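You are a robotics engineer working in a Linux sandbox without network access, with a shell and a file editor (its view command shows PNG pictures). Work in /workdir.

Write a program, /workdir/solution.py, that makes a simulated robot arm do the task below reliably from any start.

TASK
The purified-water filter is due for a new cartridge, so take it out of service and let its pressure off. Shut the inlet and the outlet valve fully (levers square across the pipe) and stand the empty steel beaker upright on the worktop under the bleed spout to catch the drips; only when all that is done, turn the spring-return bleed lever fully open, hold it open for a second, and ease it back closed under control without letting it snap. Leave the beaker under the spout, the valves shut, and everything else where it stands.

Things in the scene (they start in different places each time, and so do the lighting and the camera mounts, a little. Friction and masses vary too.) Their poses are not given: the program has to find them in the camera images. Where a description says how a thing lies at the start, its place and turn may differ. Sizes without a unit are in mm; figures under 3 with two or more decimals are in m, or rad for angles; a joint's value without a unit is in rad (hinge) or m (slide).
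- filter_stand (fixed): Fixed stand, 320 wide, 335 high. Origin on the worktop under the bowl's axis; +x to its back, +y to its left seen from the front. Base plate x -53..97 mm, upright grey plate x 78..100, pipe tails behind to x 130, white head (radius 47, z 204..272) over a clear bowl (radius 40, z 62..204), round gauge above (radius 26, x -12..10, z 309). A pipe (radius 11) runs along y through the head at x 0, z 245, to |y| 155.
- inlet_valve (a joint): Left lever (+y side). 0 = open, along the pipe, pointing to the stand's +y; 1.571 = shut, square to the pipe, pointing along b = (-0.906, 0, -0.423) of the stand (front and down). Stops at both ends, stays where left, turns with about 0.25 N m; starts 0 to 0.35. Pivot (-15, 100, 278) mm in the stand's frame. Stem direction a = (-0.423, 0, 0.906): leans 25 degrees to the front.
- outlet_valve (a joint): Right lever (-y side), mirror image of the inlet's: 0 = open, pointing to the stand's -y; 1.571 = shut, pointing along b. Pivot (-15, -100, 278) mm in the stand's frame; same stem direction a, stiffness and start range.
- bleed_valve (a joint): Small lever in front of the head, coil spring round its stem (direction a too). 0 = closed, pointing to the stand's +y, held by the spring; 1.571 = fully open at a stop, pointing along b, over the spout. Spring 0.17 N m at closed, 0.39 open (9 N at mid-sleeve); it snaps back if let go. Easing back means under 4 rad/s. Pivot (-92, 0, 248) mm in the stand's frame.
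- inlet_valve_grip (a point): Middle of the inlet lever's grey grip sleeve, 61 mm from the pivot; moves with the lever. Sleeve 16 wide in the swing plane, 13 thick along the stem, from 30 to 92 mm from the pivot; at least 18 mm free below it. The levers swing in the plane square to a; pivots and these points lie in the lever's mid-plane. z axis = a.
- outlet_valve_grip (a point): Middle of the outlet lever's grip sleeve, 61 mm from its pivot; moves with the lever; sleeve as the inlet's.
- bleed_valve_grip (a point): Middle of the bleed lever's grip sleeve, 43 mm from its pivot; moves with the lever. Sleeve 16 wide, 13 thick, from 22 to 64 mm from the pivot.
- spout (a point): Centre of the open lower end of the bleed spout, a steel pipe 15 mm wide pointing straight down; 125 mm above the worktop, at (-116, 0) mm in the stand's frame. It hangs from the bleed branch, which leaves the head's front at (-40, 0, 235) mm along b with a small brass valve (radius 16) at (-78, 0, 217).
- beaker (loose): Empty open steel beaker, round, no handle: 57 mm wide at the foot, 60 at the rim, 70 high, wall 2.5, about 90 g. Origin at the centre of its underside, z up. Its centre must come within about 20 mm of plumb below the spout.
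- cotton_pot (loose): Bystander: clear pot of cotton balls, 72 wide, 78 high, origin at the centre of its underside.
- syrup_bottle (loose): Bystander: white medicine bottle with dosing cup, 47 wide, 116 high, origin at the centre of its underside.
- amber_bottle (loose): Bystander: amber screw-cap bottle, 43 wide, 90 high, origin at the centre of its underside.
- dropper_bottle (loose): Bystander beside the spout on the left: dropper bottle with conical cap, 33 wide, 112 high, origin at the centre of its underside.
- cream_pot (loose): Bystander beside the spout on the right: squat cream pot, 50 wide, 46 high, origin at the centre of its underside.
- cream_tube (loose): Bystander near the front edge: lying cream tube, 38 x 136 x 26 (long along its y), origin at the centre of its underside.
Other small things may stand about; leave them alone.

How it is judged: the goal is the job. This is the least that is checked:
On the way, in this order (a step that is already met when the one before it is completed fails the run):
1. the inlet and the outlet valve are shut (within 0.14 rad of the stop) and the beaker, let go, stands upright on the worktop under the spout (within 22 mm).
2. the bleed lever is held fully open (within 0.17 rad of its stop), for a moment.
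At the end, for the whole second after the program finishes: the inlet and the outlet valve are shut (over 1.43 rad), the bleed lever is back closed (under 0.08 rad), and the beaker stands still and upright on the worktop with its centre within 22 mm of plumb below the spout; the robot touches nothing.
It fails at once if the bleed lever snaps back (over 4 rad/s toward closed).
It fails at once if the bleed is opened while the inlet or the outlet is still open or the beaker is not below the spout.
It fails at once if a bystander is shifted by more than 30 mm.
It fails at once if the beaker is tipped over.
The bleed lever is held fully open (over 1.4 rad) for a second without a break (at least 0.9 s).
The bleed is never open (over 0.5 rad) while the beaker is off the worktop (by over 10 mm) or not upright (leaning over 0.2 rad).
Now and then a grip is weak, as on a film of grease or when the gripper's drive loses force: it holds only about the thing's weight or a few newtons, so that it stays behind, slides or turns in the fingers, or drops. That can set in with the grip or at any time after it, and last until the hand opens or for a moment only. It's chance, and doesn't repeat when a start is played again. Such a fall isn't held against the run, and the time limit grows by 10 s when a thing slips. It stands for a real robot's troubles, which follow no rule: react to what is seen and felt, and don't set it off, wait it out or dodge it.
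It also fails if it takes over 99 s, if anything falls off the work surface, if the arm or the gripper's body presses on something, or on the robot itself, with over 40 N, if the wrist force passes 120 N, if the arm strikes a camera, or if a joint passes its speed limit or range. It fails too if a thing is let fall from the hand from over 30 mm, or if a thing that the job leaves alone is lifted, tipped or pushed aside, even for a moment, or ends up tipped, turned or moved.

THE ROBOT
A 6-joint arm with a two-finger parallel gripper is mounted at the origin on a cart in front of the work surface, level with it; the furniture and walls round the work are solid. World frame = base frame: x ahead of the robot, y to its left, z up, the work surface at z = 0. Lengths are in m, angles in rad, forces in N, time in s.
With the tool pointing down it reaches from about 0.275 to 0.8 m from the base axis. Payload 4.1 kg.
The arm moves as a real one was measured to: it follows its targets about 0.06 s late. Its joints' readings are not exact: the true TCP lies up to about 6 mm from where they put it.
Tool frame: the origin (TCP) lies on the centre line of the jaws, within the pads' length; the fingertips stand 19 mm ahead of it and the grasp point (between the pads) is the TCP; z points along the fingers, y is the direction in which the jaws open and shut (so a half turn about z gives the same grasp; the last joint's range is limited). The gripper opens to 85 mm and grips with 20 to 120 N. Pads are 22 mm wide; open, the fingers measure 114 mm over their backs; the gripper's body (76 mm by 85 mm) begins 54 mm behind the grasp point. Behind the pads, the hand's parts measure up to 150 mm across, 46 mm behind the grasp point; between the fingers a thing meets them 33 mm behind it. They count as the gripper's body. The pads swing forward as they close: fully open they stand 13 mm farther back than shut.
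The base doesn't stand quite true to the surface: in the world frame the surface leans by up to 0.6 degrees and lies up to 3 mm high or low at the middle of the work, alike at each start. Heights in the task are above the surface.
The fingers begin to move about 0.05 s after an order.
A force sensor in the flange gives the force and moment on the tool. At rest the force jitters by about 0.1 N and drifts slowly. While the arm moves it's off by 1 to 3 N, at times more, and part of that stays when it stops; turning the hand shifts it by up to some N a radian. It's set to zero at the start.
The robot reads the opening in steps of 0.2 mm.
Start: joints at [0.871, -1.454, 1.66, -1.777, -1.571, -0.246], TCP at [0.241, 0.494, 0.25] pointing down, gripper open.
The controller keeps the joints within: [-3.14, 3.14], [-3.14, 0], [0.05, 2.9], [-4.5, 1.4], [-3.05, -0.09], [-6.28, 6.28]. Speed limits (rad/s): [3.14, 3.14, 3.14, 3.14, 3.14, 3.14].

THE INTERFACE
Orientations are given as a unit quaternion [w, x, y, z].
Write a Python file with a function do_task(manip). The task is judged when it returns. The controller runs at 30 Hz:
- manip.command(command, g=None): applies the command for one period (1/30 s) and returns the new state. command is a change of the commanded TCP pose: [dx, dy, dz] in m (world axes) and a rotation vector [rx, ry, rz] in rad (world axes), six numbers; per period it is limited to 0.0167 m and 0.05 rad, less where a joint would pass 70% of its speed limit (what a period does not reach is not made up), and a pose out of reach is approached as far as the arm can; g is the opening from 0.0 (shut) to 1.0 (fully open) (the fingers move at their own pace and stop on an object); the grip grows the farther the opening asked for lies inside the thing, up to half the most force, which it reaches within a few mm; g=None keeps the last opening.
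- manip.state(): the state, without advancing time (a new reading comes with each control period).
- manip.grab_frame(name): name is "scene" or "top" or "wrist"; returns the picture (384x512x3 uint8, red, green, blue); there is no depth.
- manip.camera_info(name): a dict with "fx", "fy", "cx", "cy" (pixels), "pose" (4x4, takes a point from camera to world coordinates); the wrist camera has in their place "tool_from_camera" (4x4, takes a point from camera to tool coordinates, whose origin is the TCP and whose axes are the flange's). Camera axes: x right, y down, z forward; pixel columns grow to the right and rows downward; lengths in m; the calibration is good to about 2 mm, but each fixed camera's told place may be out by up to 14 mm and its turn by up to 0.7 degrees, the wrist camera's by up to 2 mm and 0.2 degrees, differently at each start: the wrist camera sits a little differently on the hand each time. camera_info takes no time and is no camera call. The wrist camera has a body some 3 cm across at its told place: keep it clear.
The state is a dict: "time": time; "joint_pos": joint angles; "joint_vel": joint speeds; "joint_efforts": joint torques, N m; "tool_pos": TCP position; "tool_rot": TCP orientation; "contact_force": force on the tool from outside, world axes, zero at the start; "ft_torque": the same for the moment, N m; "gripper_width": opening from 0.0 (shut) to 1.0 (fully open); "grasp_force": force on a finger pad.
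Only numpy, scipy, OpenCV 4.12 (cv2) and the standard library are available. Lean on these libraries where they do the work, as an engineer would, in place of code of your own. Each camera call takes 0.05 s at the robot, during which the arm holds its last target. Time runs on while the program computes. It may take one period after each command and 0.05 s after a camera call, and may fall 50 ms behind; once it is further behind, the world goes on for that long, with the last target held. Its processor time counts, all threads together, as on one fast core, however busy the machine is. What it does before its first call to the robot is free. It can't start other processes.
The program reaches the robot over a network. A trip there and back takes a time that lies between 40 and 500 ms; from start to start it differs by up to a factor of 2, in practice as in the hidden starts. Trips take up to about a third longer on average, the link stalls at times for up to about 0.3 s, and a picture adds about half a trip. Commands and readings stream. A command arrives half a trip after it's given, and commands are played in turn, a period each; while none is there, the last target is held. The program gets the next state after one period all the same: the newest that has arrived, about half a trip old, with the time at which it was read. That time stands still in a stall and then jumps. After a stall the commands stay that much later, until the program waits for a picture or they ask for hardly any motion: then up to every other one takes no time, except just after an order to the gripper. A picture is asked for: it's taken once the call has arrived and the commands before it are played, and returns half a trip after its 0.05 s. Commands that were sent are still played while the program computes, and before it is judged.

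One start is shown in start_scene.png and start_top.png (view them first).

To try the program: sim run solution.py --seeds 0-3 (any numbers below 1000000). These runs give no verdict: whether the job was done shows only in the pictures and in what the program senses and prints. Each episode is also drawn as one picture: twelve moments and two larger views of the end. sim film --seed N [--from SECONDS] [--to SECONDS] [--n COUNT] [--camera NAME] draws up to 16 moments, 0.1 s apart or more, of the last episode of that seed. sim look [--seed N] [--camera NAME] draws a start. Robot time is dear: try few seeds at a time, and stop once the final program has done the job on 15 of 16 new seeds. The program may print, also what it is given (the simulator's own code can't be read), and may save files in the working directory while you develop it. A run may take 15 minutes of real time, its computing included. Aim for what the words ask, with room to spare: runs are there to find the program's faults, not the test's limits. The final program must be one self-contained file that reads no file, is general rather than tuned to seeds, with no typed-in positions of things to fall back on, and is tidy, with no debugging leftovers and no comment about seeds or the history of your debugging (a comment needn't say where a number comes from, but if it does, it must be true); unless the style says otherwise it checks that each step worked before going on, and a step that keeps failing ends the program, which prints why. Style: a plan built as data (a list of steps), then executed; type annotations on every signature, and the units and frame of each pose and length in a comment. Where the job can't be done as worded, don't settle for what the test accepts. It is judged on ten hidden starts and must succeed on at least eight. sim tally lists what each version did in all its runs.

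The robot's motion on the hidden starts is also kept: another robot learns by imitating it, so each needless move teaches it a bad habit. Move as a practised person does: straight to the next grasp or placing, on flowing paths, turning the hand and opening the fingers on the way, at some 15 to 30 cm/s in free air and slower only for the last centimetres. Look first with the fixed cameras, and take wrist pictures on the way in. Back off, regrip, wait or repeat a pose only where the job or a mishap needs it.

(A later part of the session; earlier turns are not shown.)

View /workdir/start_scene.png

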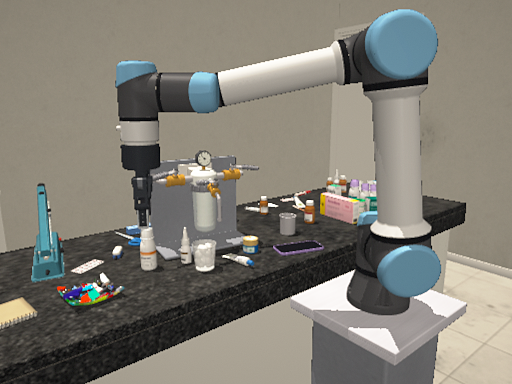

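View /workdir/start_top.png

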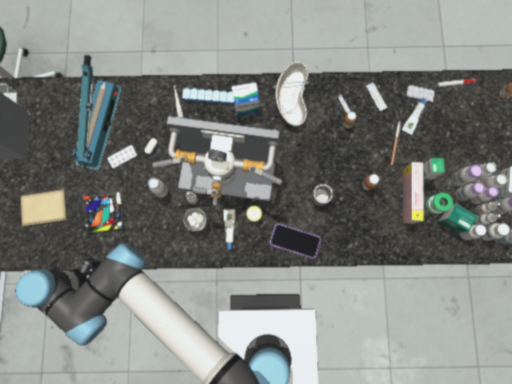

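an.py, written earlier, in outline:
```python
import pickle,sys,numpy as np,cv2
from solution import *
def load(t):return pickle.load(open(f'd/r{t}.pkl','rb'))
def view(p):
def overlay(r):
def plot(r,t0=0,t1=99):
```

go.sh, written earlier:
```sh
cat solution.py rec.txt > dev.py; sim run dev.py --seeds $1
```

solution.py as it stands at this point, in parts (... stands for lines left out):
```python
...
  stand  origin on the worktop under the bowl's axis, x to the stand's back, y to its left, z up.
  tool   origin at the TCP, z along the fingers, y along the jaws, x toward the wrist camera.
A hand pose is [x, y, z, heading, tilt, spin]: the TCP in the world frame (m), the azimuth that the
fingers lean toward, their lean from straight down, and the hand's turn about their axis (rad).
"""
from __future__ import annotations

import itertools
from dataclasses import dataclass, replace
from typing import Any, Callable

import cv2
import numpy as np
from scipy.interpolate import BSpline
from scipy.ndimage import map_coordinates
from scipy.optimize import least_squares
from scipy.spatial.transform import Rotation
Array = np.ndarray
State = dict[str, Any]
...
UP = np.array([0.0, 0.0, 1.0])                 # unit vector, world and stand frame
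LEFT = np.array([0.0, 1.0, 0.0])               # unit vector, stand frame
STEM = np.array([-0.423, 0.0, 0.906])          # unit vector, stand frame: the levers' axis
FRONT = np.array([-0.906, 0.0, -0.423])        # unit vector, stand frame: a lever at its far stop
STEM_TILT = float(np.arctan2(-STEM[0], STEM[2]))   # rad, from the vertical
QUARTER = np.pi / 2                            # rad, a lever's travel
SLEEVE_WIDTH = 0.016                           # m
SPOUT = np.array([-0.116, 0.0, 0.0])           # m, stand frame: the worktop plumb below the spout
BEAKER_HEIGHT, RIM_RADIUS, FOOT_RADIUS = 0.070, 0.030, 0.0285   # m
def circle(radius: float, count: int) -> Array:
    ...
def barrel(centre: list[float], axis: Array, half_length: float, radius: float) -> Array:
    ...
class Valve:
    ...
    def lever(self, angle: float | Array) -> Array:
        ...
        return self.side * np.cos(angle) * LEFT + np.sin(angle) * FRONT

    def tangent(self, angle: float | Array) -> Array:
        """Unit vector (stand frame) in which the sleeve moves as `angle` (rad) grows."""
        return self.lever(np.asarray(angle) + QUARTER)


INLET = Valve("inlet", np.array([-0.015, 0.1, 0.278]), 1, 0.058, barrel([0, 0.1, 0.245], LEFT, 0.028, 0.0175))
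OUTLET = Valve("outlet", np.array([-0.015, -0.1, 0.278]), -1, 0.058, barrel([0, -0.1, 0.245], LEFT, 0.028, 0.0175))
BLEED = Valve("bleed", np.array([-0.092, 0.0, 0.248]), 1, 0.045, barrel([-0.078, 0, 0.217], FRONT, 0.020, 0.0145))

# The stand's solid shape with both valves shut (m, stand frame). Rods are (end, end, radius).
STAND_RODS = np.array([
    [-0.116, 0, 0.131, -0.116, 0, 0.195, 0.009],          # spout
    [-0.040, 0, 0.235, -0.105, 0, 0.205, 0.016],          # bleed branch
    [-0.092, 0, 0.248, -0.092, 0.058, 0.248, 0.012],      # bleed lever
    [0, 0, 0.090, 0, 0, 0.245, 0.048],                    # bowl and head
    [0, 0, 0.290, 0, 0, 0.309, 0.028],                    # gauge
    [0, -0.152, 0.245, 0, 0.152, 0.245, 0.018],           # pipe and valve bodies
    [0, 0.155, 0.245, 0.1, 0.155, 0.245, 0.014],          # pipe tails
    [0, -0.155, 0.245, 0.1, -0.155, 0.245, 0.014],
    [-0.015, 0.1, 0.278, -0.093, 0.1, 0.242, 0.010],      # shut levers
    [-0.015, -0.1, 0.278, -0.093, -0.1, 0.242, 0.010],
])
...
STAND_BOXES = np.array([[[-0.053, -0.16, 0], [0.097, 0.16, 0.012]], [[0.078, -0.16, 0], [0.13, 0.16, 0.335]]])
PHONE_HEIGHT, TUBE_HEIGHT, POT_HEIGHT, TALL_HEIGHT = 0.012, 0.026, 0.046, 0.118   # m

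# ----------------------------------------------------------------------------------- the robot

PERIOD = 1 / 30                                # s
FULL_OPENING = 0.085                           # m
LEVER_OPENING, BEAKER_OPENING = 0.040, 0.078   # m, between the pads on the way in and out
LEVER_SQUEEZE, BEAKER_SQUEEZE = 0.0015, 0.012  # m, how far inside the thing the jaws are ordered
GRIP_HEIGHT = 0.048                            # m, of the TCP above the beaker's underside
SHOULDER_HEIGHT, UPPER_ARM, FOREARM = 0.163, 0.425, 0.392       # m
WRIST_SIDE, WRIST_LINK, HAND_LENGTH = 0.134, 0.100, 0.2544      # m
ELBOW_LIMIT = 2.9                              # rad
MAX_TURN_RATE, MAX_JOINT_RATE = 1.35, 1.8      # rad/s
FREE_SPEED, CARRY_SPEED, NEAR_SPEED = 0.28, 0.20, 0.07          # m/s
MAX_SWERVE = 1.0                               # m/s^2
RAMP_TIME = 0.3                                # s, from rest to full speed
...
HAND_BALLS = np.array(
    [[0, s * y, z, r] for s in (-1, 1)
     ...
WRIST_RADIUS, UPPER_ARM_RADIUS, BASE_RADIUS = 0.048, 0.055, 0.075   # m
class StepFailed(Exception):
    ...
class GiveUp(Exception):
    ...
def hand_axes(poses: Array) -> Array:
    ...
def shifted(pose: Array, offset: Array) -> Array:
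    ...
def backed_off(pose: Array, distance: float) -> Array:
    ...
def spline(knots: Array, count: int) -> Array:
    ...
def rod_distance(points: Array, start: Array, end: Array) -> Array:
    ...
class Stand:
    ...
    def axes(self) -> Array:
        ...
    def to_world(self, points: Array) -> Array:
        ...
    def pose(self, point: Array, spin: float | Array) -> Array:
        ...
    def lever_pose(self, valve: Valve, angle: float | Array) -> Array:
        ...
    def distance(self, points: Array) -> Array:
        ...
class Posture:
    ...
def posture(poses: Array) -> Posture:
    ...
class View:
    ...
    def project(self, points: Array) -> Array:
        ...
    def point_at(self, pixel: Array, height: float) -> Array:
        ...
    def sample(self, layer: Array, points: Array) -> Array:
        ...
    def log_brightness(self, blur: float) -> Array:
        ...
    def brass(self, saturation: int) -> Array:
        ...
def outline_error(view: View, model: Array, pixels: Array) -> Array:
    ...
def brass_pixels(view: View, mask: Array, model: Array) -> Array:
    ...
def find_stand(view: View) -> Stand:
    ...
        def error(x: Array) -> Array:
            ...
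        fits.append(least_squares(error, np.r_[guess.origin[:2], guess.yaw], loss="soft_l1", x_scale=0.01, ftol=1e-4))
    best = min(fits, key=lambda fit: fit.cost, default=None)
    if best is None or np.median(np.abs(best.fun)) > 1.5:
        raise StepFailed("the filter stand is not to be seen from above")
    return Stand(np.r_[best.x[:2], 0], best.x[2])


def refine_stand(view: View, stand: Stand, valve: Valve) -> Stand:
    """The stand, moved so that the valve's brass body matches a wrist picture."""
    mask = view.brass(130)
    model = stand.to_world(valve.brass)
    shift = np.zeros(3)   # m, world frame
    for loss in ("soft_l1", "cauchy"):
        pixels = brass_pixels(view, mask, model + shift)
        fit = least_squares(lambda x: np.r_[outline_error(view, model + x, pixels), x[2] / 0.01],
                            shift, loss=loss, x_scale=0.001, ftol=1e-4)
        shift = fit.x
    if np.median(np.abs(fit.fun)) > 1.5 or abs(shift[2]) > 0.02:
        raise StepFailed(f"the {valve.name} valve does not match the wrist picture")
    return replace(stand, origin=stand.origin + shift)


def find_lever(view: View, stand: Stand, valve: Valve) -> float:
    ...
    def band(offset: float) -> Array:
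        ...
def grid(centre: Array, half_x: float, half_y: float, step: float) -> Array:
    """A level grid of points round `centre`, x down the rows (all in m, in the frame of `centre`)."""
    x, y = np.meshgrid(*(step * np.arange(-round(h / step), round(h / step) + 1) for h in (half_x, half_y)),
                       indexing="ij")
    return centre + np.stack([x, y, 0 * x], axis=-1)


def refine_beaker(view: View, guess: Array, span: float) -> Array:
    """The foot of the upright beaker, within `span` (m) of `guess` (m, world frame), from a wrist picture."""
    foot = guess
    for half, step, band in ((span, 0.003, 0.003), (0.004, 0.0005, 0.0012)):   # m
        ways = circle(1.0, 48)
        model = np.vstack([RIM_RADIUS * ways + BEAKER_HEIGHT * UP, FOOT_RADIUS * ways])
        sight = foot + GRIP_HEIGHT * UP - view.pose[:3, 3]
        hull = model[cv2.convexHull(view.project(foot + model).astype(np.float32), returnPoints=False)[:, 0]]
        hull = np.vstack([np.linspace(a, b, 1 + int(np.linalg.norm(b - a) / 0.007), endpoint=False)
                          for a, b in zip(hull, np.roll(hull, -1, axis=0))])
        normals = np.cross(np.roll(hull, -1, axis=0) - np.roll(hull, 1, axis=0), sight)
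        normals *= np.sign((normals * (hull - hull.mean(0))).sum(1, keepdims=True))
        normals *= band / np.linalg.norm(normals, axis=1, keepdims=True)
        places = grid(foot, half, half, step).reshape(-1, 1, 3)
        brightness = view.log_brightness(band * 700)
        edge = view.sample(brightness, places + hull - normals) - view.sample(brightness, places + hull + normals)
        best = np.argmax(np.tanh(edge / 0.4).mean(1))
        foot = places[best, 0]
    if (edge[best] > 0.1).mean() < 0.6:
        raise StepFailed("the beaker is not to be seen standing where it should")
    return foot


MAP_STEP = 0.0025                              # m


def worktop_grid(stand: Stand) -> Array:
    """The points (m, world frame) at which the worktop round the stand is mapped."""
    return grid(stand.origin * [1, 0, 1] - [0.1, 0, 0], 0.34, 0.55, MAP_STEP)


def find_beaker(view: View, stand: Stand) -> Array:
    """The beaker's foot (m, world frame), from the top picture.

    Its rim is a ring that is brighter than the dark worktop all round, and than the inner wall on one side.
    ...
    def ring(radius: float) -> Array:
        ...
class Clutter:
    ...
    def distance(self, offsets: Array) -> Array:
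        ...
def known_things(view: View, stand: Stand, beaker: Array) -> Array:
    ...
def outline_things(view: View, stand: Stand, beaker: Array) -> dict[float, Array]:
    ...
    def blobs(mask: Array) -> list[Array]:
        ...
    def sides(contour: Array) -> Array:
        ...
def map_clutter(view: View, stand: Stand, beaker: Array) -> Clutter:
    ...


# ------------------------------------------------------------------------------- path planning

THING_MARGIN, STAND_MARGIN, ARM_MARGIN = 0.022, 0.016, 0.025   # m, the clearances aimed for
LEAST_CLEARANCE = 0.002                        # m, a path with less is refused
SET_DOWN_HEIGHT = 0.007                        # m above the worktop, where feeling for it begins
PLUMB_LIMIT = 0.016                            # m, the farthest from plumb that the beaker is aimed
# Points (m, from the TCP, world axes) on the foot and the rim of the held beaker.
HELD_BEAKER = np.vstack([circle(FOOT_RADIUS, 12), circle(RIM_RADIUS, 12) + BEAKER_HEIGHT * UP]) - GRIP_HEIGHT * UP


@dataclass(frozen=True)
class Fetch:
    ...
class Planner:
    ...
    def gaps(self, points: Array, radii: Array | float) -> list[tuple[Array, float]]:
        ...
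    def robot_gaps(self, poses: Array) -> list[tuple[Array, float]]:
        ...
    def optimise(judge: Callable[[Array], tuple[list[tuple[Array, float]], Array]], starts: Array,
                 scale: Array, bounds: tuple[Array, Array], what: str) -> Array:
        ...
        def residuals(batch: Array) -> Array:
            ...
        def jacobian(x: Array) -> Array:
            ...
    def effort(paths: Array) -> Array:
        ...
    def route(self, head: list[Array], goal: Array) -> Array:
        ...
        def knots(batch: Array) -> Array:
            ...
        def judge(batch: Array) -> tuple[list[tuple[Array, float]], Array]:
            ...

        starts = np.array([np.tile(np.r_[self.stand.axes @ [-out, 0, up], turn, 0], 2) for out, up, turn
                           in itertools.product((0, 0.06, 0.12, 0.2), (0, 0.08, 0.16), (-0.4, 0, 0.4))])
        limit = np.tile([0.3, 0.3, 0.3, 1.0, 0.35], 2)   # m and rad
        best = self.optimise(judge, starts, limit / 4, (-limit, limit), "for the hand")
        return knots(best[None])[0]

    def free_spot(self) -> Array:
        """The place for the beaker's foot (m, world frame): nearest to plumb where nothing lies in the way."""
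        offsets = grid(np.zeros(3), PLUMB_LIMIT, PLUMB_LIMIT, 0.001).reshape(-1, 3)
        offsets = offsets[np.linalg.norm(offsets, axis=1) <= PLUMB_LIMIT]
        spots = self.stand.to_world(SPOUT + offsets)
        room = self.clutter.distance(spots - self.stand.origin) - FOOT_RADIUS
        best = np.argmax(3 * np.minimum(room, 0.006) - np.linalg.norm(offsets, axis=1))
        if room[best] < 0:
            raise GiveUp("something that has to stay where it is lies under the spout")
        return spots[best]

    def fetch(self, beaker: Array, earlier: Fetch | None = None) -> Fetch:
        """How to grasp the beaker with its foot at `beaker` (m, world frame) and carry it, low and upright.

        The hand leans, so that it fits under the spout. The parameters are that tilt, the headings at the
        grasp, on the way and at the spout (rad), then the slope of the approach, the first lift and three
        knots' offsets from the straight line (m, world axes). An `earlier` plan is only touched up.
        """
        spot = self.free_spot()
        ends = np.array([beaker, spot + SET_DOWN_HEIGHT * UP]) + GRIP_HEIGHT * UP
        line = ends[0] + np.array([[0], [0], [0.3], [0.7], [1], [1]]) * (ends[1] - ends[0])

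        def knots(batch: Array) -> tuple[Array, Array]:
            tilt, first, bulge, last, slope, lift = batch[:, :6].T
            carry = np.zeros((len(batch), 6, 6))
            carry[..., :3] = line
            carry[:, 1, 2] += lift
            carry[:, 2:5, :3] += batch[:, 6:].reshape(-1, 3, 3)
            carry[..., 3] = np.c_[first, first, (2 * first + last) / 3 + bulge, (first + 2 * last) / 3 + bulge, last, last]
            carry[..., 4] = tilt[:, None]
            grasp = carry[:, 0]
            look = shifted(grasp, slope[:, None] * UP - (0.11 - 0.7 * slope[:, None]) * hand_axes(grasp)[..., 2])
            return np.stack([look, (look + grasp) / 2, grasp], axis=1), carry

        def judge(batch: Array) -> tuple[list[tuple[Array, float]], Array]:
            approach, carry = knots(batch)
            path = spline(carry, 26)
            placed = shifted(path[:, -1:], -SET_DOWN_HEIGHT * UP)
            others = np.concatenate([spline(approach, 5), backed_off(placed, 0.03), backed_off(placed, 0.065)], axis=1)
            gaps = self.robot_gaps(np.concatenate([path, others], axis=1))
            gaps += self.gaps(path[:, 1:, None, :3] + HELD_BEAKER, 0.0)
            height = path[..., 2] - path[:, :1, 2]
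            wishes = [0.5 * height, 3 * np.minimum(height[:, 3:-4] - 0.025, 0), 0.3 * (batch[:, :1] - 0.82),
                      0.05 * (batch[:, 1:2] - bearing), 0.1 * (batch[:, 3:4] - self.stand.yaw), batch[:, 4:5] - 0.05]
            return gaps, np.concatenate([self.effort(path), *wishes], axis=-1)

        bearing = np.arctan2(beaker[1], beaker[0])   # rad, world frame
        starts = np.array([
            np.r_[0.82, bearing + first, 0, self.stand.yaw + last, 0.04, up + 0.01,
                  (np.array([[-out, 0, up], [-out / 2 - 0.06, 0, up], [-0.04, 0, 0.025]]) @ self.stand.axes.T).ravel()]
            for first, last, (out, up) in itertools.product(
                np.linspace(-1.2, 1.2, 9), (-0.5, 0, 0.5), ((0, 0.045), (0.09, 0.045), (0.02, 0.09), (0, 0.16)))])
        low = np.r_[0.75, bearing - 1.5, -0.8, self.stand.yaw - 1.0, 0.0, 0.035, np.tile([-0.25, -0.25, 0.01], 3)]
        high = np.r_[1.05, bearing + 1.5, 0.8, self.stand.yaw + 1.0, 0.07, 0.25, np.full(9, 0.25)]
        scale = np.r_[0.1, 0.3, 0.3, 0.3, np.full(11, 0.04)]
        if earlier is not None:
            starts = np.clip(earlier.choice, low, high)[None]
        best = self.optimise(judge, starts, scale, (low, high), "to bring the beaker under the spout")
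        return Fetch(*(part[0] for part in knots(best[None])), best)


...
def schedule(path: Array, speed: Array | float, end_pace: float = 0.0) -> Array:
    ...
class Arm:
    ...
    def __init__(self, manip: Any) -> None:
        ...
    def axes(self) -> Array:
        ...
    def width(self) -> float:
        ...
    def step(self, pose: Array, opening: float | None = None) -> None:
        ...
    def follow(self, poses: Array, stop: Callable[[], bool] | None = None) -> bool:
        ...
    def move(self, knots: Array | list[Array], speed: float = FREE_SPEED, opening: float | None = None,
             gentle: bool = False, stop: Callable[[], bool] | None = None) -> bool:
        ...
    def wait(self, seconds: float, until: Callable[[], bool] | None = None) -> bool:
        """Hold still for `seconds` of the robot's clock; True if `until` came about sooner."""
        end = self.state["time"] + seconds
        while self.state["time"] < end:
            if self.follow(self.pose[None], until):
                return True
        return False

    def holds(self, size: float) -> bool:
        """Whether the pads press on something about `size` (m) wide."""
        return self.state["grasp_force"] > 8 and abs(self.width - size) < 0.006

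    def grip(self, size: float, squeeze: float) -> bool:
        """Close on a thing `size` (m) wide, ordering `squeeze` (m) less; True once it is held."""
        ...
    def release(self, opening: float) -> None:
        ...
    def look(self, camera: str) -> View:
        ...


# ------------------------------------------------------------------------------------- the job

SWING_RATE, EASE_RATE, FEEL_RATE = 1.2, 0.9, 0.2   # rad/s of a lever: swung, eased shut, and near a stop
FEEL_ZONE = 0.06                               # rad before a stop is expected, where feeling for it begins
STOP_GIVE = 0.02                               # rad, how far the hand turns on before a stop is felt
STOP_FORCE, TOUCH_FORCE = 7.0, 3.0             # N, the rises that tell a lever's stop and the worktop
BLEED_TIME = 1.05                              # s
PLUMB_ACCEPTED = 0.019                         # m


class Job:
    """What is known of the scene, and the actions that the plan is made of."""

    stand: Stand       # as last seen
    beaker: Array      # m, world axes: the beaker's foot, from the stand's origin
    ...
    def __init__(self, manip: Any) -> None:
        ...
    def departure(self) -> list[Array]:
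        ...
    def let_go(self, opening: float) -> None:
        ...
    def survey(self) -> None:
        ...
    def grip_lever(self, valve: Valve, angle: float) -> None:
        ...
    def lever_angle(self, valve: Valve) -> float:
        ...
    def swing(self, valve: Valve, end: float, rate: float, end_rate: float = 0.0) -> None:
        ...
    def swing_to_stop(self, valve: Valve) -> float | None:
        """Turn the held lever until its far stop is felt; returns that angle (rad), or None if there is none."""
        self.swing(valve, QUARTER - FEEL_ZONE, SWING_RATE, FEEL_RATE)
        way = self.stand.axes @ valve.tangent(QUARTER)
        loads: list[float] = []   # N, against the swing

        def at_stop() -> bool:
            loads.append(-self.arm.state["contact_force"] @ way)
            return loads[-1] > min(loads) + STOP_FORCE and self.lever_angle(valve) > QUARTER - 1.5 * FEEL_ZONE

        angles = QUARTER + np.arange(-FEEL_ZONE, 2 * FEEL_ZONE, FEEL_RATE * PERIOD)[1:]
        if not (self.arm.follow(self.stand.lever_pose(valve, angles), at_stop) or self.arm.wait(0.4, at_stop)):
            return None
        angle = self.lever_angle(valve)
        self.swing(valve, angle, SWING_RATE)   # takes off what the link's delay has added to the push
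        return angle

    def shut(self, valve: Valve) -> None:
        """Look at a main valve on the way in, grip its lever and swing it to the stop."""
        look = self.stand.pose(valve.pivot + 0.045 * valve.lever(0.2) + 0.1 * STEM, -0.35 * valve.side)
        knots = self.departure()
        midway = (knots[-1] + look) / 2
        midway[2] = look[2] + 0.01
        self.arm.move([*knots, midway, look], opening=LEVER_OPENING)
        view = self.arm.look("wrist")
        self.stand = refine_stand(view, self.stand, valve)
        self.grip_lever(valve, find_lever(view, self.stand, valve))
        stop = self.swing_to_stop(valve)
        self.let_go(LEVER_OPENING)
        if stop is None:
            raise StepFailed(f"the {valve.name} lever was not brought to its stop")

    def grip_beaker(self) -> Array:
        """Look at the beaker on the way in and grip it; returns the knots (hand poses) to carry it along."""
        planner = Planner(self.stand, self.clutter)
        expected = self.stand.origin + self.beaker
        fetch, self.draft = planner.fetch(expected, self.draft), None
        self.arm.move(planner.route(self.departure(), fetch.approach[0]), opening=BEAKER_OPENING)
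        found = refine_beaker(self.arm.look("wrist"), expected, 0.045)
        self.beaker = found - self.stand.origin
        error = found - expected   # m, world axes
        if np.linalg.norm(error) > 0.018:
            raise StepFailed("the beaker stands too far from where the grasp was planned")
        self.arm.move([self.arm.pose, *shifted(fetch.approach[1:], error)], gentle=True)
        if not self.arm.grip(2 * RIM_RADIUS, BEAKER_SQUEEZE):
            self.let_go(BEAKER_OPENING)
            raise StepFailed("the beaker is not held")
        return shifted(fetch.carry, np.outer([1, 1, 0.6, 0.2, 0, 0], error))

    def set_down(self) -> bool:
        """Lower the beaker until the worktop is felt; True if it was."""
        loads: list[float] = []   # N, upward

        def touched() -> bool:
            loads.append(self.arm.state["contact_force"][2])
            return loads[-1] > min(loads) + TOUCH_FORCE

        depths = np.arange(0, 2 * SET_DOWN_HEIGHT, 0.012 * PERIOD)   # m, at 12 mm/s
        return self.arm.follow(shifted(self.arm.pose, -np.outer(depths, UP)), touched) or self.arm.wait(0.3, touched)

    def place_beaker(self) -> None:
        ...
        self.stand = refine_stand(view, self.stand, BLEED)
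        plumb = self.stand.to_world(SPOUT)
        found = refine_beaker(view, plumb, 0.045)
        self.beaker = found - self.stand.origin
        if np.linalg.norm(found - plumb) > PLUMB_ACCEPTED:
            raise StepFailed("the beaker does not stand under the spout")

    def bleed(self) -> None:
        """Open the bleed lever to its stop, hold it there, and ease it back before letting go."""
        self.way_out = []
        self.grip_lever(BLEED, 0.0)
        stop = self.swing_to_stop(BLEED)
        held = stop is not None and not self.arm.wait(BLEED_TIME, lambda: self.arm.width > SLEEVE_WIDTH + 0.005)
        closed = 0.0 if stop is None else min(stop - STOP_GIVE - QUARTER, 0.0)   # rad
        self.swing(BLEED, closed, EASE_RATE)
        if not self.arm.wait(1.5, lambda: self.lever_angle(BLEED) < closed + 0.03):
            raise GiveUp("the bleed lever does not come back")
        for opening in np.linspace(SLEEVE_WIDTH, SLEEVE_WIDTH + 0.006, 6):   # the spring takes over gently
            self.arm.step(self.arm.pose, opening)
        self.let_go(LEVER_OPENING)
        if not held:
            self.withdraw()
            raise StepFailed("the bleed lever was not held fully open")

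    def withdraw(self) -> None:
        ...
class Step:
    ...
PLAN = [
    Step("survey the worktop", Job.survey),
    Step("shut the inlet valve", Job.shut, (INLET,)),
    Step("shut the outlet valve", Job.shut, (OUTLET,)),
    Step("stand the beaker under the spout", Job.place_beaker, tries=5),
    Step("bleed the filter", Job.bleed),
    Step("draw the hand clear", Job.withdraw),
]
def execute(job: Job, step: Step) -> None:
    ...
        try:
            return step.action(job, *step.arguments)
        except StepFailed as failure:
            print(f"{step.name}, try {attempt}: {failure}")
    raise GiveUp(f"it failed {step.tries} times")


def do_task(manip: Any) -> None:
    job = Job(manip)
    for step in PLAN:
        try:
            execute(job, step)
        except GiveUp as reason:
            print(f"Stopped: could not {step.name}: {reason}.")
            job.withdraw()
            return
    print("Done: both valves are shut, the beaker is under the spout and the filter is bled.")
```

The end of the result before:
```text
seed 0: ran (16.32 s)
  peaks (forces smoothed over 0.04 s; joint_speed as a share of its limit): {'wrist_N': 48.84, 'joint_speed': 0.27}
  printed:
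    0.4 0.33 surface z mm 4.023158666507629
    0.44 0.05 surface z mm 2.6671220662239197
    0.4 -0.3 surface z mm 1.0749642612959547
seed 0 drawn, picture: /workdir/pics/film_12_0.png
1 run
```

```bash
cd /workdir; cat > t9.py <<'E'
from an import *
import solution as S
np.set_printoptions(precision=1,suppress=True,linewidth=200)
def hub(v,st,va):
    u=v.project(st.to_world(va.pivot+.007*STEM));g=v.log_brightness(.7);w=circle(1,32)[:,:2]
    G=grid(np.zeros(3),12,12,.25)[...,:2].reshape(-1,1,2)+u;best=(-9,)
    for r in np.arange(10,15,.5):
        f=lambda r:cv2.remap(g,(G+r*w).astype('f4'),None,1);sc=np.minimum(f(r+1.3)-f(r-1.3),.4).mean(1)
        if sc.max()>best[0]:best=(sc.max(),G[sc.argmax(),0])
    return best[1]
for t in (28171,51975,36696,37732,22751):
    r=load(t);E=[e for e in r['ev'] if e[0]=='refine_stand'];e=E[2];v=view(r['pics'][e[1]]);st=Stand(**e[3])
    U=np.array([hub(v,st,INLET),hub(v,st,BLEED)])
    x=least_squares(lambda x:(v.project(Stand(x[:3],x[3]).to_world(np.array([INLET.pivot,BLEED.pivot])+.008*STEM))-U).ravel(),np.r_[st.origin,st.yaw]).x
    print(t,st.origin*1e3,'hubs',x[:3]*1e3,'dyaw mrad',round((x[3]-st.yaw)*1e3))
    for k in(1.025,):
      for e,va,c in zip(E,(INLET,OUTLET,BLEED),0*np.ones(3)):
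        m=va.brass.mean(0);va=replace(va,brass=m+(va.brass-m)*k);print('   ',refine_stand(view(r['pics'][e[1]]),Stand(**e[2][0]),va).origin*1e3)
E
python t9.py
```

```text
28171 [609.8 -51.3   8.4] hubs [611.6 -50.1   2.2] dyaw mrad 18
    [613.2 -53.9  -1.2]
    [612.4 -53.9   4.1]
    [612.  -51.6   2.5]
51975 [637.   10.2  10.2] hubs [639.9  10.2   2.3] dyaw mrad 13
    [640.5   7.9   4.6]
    [637.8   7.3   4.1]
    [639.    9.    4.3]
36696 [645.9  43.9  10.5] hubs [649.1  44.    1.5] dyaw mrad 13
    [649.8  41.1  -0.5]
    [649.3  40.4   4.2]
    [647.9  43.2   4.6]
37732 [621.  -13.9   9.7] hubs [623.3 -14.4   2.5] dyaw mrad 4
    [624.5 -17.    3.4]
    [622.  -16.6   5.2]
    [623.1 -14.8   3.7]
22751 [638.2  62.2   8.6] hubs [640.8  62.9   1.9] dyaw mrad 26
    [640.6  60.8   3.4]
    [640.3  59.9   2.7]
    [640.   60.9   2.7]
```

```bash
cd /workdir; python - <<'E'
s=open('solution.py').read()
def rep(a,b,n=1):
    global s
    assert s.count(a)>=1,a
    s=s.replace(a,b)
rep("LEFT, 0.028, 0.0175)","LEFT, 0.0288, 0.018)");rep("FRONT, 0.020, 0.0145)","FRONT, 0.0205, 0.015)")
rep("= 0.0015, 0.012","= 0.0012, 0.012")
rep("PLUMB_LIMIT = 0.016 ","PLUMB_LIMIT = 0.018 ");rep("PLUMB_ACCEPTED = 0.019 ","PLUMB_ACCEPTED = 0.020 ")
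# beaker search: narrow, then wide
a=s.index('def refine_beaker');b=s.index('MAP_STEP = ')
s=s[:a]+'''def match_beaker(view: View, guess: Array, span: float, step: float, band: float) -> tuple[Array, float]:
    """The foot (m, world frame) near `guess` at which the beaker's outline fits best, and the share of it seen.

    Places within `span` are tried every `step`, comparing the picture `band` inside and outside the outline (m).
    """
    model = np.vstack([circle(RIM_RADIUS, 48) + BEAKER_HEIGHT * UP, circle(FOOT_RADIUS, 48)])
    hull = model[cv2.convexHull(view.project(guess + model).astype(np.float32), returnPoints=False)[:, 0]]
    hull = np.vstack([np.linspace(a, b, 1 + int(np.linalg.norm(b - a) / 0.007), endpoint=False)
                      for a, b in zip(hull, np.roll(hull, -1, axis=0))])
    sight = guess + hull.mean(0) - view.pose[:3, 3]
    normals = np.cross(np.roll(hull, -1, axis=0) - np.roll(hull, 1, axis=0), sight)
    normals *= np.sign((normals * (hull - hull.mean(0))).sum(1, keepdims=True))
    normals *= band / np.linalg.norm(normals, axis=1, keepdims=True)
    places = grid(guess, span, span, step).reshape(-1, 1, 3)
    brightness = view.log_brightness(700 * band)
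    edge = view.sample(brightness, places + hull - normals) - view.sample(brightness, places + hull + normals)
    best = np.argmax(np.tanh(edge / 0.4).mean(1))
    return places[best, 0], float((edge[best] > 0.1).mean())


def refine_beaker(view: View, guess: Array) -> Array:
    """The foot of the upright beaker (m, world frame) in a wrist picture, sought near `guess`, then farther off."""
    for span in (0.024, 0.09):   # m
        rough, _ = match_beaker(view, guess, span, 0.003, 0.003)
        foot, seen = match_beaker(view, rough, 0.004, 0.0005, 0.0012)
        if seen > OUTLINE_SEEN:
            return foot
    raise StepFailed("the beaker is not to be seen standing upright")


'''+s[b:]
rep("MAP_STEP = 0.0025                              # m\n\n\n","")
rep("-- vision\n","-- vision\n\nMAP_STEP = 0.0025                              # m\nOUTLINE_SEEN = 0.7                             # the share of the beaker's outline that must show\n\n")
# planner
rep('''    def free_spot(self) -> Array:
        """The place for the beaker's foot (m, world frame): nearest to plumb where nothing lies in the way."""''','''    def free_spot(self) -> tuple[Array, float]:
        """The place for the beaker's foot (m, world frame) nearest to plumb that is free, and the room round it (m)."""''')
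rep("if room[best] < 0:","if room[best] < -MAP_STEP:");rep("return spots[best]","return spots[best], float(room[best])")
rep("spot = self.free_spot()","spot, room = self.free_spot()\n        tight = max(0.006 - room, 0)   # m of clearance that the spot itself lacks")
rep("            gaps += self.gaps(path[:, 1:, None, :3] + HELD_BEAKER, 0.0)\n","            gaps += self.gaps(path[:, 1:, None, :3] + HELD_BEAKER, -tight)\n")
rep("batch[:, 4:5] - 0.05]","batch[:, 4:5] - 0.05,\n                      4 * np.minimum(batch[:, 5:6] - 0.04, 0)]")
rep("0.0, 0.035, np.tile([-0.25, -0.25, 0.01], 3)]","0.0, 0.008, np.tile([-0.25, -0.25, 0.0], 3)]")
rep('''    def fetch(self, beaker''','''    def can_set_down(self, poses: Array) -> Array:
        """For each hand pose, whether the held beaker can go straight down to the worktop from there."""
        low = poses.copy()
        low[:, 2] = self.stand.origin[2] + GRIP_HEIGHT
        gaps = self.robot_gaps(low) + self.gaps(low[:, None, :3] + HELD_BEAKER, 0.0)
        return np.min([gap.min(-1) for gap, _ in gaps], axis=0) > 0.008

    def fetch(self, beaker''')
rep('''            gaps += self.gaps(path[:, 1:, None, :3] + HELD_BEAKER, -tight)
''','''            (to_things, margin), to_stand = self.gaps(path[:, 1:, None, :3] + HELD_BEAKER, 0.0)
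            gaps += [(to_things + tight, margin), to_stand]
''')
# arm: trail and force watch
rep('''    def holds(self, size''','''    def push_test(self, way: Array, rise: float) -> Callable[[], bool]:
        """A test, to be made once a period, of whether the force along `way` (world axes) has just risen by `rise` (N).

        Only a quick rise counts, because the sensor's zero wanders as the hand turns.
        """
        recent: deque[float] = deque(maxlen=15)

        def test() -> bool:
            recent.append(self.state["contact_force"] @ way)
            return recent[-1] > min(recent) + rise

        return test

    def holds(self, size''')
rep("import itertools\n","import itertools\nfrom collections import deque\n")
a=s.index('        way = self.stand.axes @ valve.tangent');b=s.index('        angles = QUARTER + np.arange')
s=s[:a]+'''        pushed = self.arm.push_test(-self.stand.axes @ valve.tangent(QUARTER), STOP_FORCE)

        def at_stop() -> bool:
            return pushed() and self.lever_angle(valve) > QUARTER - 1.5 * FEEL_ZONE

'''+s[b:]
rep("refine_beaker(self.arm.look(\"wrist\"), expected, 0.045)","refine_beaker(self.arm.look(\"wrist\"), expected)")
a=s.index('    def set_down');b=s.index('    def bleed(')
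s=s[:a]+'''    def beaker_lost(self) -> bool:
        """Whether the jaws have closed past the beaker."""
        return self.arm.width < 2 * FOOT_RADIUS - 0.005

    def set_down(self, speed: float) -> None:
        """Lower the beaker at `speed` (m/s) until the worktop is felt, or just past where it must be."""
        drop = self.arm.pose[2] - (self.stand.origin[2] + GRIP_HEIGHT - SET_DOWN_HEIGHT)   # m
        touched = self.arm.push_test(UP, TOUCH_FORCE)
        self.arm.follow(shifted(self.arm.pose, -np.outer(np.arange(0, drop, speed * PERIOD), UP)), touched)

    def break_off(self, trail: Array) -> None:
        """Put down a beaker that may hang low in the fingers, at the last free place on `trail` (hand poses)."""
        free = Planner(self.stand, self.clutter).can_set_down(trail)
        back = trail[np.flatnonzero(free).max(initial=0):][::-1]
        low = back[-1].copy()
        low[2] = min(low[2], self.stand.origin[2] + GRIP_HEIGHT + GREATEST_SLIDE)
        self.arm.move([self.arm.pose, *back[::3], back[-1], low], CARRY_SPEED, stop=self.beaker_lost)
        if not self.beaker_lost():
            self.set_down(0.025)

    def carry(self, knots: Array) -> None:
        """Take the held beaker along `knots` (hand poses), watching the grip, then set it down and let go."""
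        trail = [self.arm.pose]
        bumped = self.arm.push_test(UP, BUMP_FORCE)

        def trouble() -> bool:
            trail.append(self.arm.pose)
            return bumped() or not self.arm.holds(2 * RIM_RADIUS)

        if not self.arm.move(knots, CARRY_SPEED, gentle=True, stop=trouble):
            self.set_down(0.012)
        elif not self.beaker_lost():
            print("The beaker is not held firmly or has met something: setting it down.")
            felt_at = np.argmin(np.linalg.norm(np.array(trail)[:, :3] - self.arm.state["tool_pos"], axis=1))
            self.break_off(np.array(trail[:max(felt_at - 2, 1)]))
        self.beaker = (self.arm.state["tool_pos"] - self.stand.origin) * [1, 1, 0]
        self.let_go(BEAKER_OPENING)

    def beaker_in_place(self) -> bool:
        """Whether the beaker was last known to be under the spout."""
        return np.linalg.norm(self.beaker - self.stand.axes @ SPOUT) < PLUMB_ACCEPTED

    def place_beaker(self) -> None:
        """Stand the beaker under the spout, and check on it on the way up to the bleed lever."""
        if not self.beaker_in_place():
            self.carry(self.grip_beaker())
        if np.linalg.norm(self.beaker - self.stand.axes @ SPOUT) > 1.5 * PLUMB_ACCEPTED:
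            raise StepFailed("the beaker slipped on the way")
        look = self.stand.pose(BLEED.pivot + 0.04 * LEFT + 0.045 * FRONT + 0.095 * STEM, -0.45)
        self.arm.move(Planner(self.stand, self.clutter).route(self.departure(), look))
        view = self.arm.look("wrist")
        self.stand = refine_stand(view, self.stand, BLEED)
        self.beaker = refine_beaker(view, self.stand.to_world(SPOUT)) - self.stand.origin
        if not self.beaker_in_place():
            raise StepFailed("the beaker does not stand under the spout")

'''+s[b:]
rep("        self.way_out = []\n        self.grip_lever(BLEED","        self.withdraw()\n        self.grip_lever(BLEED")
rep("        if not held:\n            self.withdraw()\n","        if not held:\n")
rep("STOP_FORCE, TOUCH_FORCE = 7.0, 3.0             # N, the rises that tell a lever's stop and the worktop\n","STOP_FORCE, TOUCH_FORCE = 7.0, 3.0             # N, the rises that tell a lever's stop and the worktop\nBUMP_FORCE = 12.0                              # N, the rise that tells that the carried beaker has met something\nGREATEST_SLIDE = 0.035                         # m, how far the beaker can sink in the fingers and still be held\n")
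rep("def do_task(manip: Any) -> None:\n","def do_task(manip: Any) -> None:\n    cv2.setNumThreads(1)\n")
open('solution.py','w').write(s)
t=open('rec.txt').read().replace("(r,s.arm.state['tool_pos'],s.arm.pose))","(s.arm.state['tool_pos'],s.arm.pose,'off',((s.arm.pose[:3]-s.stand.to_world(SPOUT))@s.stand.axes*1e3).round(1)))");open('rec.txt','w').write(t)
E
cat > t10.py <<'E'
from an import *
# true and false matches of the beaker outline
import glob
T=[];F=[]
for f in glob.glob('d/r*.pkl'):
    r=pickle.load(open(f,'rb'))
    for e in r['ev']:
        if e[0]!='refine_beaker' or e[3] is None:continue
        v=view(r['pics'][e[1]]);g=e[3].copy();g[2]=min(g[2],.004)
        m=lambda g,s:match_beaker(v,match_beaker(v,g,s,.003,.003)[0],.004,.0005,.0012)
        T.append((m(g,.024)[1],np.linalg.norm(m(g+[.03,.03,0],.09)[0]-g)<.01))
        for d in circle(.09,8):
            p,s=m(g+d,.045)
            if np.linalg.norm(p-g)>.015:F.append(s)
print(np.round(T,2).T,np.sort(F)[-12:].round(2))
E
python t10.py; sh go.sh 6,7,12,13
```

```text
[[1.   0.94 1.   0.84 0.99 0.93 0.87 0.93 0.91 0.84]
 [1.   1.   1.   1.   1.   1.   1.   1.   1.   1.  ]] [0.54 0.54 0.54 0.56 0.59 0.59 0.59 0.6  0.61 0.61 0.61 0.64]
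seed 6: ran (34.74 s, 0.6 s of it while the program computed)
  peaks (forces smoothed over 0.04 s; joint_speed as a share of its limit): {'wrist_N': 43.92, 'joint_speed': 0.55}
  printed:
    tag 58992
    0.2 find_stand (array([ 0.566, -0.082,  0.   ]), 0.131)
    3.2 refine_stand ('inlet', array([-3.8,  6.1,  2.7]), 'z', 2.7)
    3.2 find_lever 0.2
    7.1 swing_to_stop (1.554, 15.4, 32)
    9.0 refine_stand ('outlet', array([-1.5, -0.1,  0.8]), 'z', 3.5)
    9.0 find_lever 0.19
    13.2 swing_to_stop (1.603, 15.4, 65)
    16.7 refine_beaker (array([0.47 , 0.406, 0.003]), array([3.5, 0. , 0. ]))
    22.7 set_down (array([ 0.451, -0.093,  0.049]), array([ 0.451, -0.093,  0.046,  0.371,  0.872,  0.   ]), 'off', array([ 5. , -3. , 42.6]))
    24.8 refine_stand ('bleed', array([-0.3,  2.5, -0.8]), 'z', 2.7)
    24.8 refine_beaker (array([ 0.449, -0.093,  0.003]), array([ 3., -4.,  0.]))
    29.2 swing_to_stop (1.597, 15.4, 49)
    Done: both valves are shut, the beaker is under the spout and the filter is bled.
seed 7: ran (26.51 s, 1.86 s of it while the program computed)
  peaks (forces smoothed over 0.04 s; joint_speed as a share of its limit): {'wrist_N': 28.74, 'joint_speed': 0.57}
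  printed:
    tag 99008
    0.1 find_stand (array([0.571, 0.123, 0.   ]), -0.033)
    2.5 refine_stand ('inlet', array([-4.3,  2. ,  4.6]), 'z', 4.6)
    2.5 find_lever 0.25
    6.3 swing_to_stop (1.573, 15.4, 31)
    8.1 refine_stand ('outlet', array([-2.8, -0.4, -0.1]), 'z', 4.5)
    8.1 find_lever 0.06
    12.3 swing_to_stop (1.59, 15.4, 57)
    15.1 refine_beaker (array([0.382, 0.35 , 0.005]), array([0.5, 1. , 0. ]))
    19.0 set_down (array([0.454, 0.146, 0.052]), array([0.454, 0.146, 0.05 , 0.023, 0.89 , 0.   ]), 'off', array([ 5. , 17. , 45.4]))
    20.9 refine_stand ('bleed', array([0.8, 2.3, 0.3]), 'z', 4.9)
    20.9 refine_beaker (array([0.454, 0.151, 0.005]), array([ 5.5, 20. ,  0. ]))
    stand the beaker under the spout, try 1: the beaker does not stand under the spout
    stand the beaker under the spout, try 2: the beaker is not to be seen standing upright
    stand the beaker under the spout, try 3: the beaker is not to be seen standing upright
    stand the beaker under the spout, try 4: the beaker is not to be seen standing upright
    stand the beaker under the spout, try 5: the beaker is not to be seen standing upright
    Stopped: could not stand the beaker under the spout: it failed 5 times.
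seed 12: ran (32.46 s, 0.69 s of it while the program computed)
  peaks (forces smoothed over 0.04 s; joint_speed as a share of its limit): {'wrist_N': 60.45, 'joint_speed': 0.69}
  printed:
    tag 40882
    0.1 find_stand (array([0.573, 0.178, 0.   ]), 0.086)
    2.4 refine_stand ('inlet', array([-7.7, -8.1,  2. ]), 'z', 2.0)
    2.4 find_lever 0.06
    6.8 swing_to_stop (1.571, 15.4, 46)
    8.9 refine_stand ('outlet', array([0.6, 0.9, 2.7]), 'z', 4.7)
    8.9 find_lever 0.25
    12.6 swing_to_stop (1.573, 15.4, 45)
    15.2 refine_beaker (array([ 0.638, -0.322,  0.005]), array([9.5, 0. , 0. ]))
    20.6 set_down (array([0.457, 0.17 , 0.054]), array([0.457, 0.17 , 0.052, 0.974, 1.044, 0.   ]), 'off', array([ 8. ,  8. , 47.4]))
    22.6 refine_stand ('bleed', array([-1.2, -0.1, -0.3]), 'z', 4.5)
    22.6 refine_beaker (array([0.456, 0.172, 0.004]), array([ 7., 11.,  0.]))
    26.6 swing_to_stop (1.609, 15.4, 37)
    Done: both valves are shut, the beaker is under the spout and the filter is bled.
seed 13: ran (34.03 s, 1.18 s of it while the program computed)
  peaks (forces smoothed over 0.04 s; joint_speed as a share of its limit): {'wrist_N': 60.21, 'joint_speed': 0.65}
  printed:
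    tag 3081
    0.1 find_stand (array([0.628, 0.059, 0.   ]), 0.069)
    3.2 refine_stand ('inlet', array([-18.9,  -8.2,   1.9]), 'z', 1.9)
    3.2 find_lever 0.24
    7.0 swing_to_stop (1.539, 15.4, 28)
    9.0 refine_stand ('outlet', array([-0.2,  0.7,  2.1]), 'z', 4.0)
    9.0 find_lever 0.01
    13.2 swing_to_stop (1.606, 15.4, 64)
    16.1 refine_beaker (array([0.574, 0.408, 0.004]), array([ 0. , -1.5,  0. ]))
    21.8 set_down (array([0.506, 0.043, 0.05 ]), array([0.505, 0.043, 0.046, 1.069, 0.797, 0.   ]), 'off', array([12. , -2. , 42.2]))
    24.2 refine_stand ('bleed', array([-0.9,  1. , -2.2]), 'z', 1.8)
    24.2 refine_beaker (array([0.503, 0.041, 0.002]), array([11., -4.,  0.]))
    28.6 swing_to_stop (1.575, 15.4, 47)
    Done: both valves are shut, the beaker is under the spout and the filter is bled.
seed 6 drawn, picture: /workdir/pics/film_16_6.png
seed 7 drawn, picture: /workdir/pics/film_16_7.png
seed 12 drawn, picture: /workdir/pics/film_16_12.png
seed 13 drawn, picture: /workdir/pics/film_16_13.png
4 run
```

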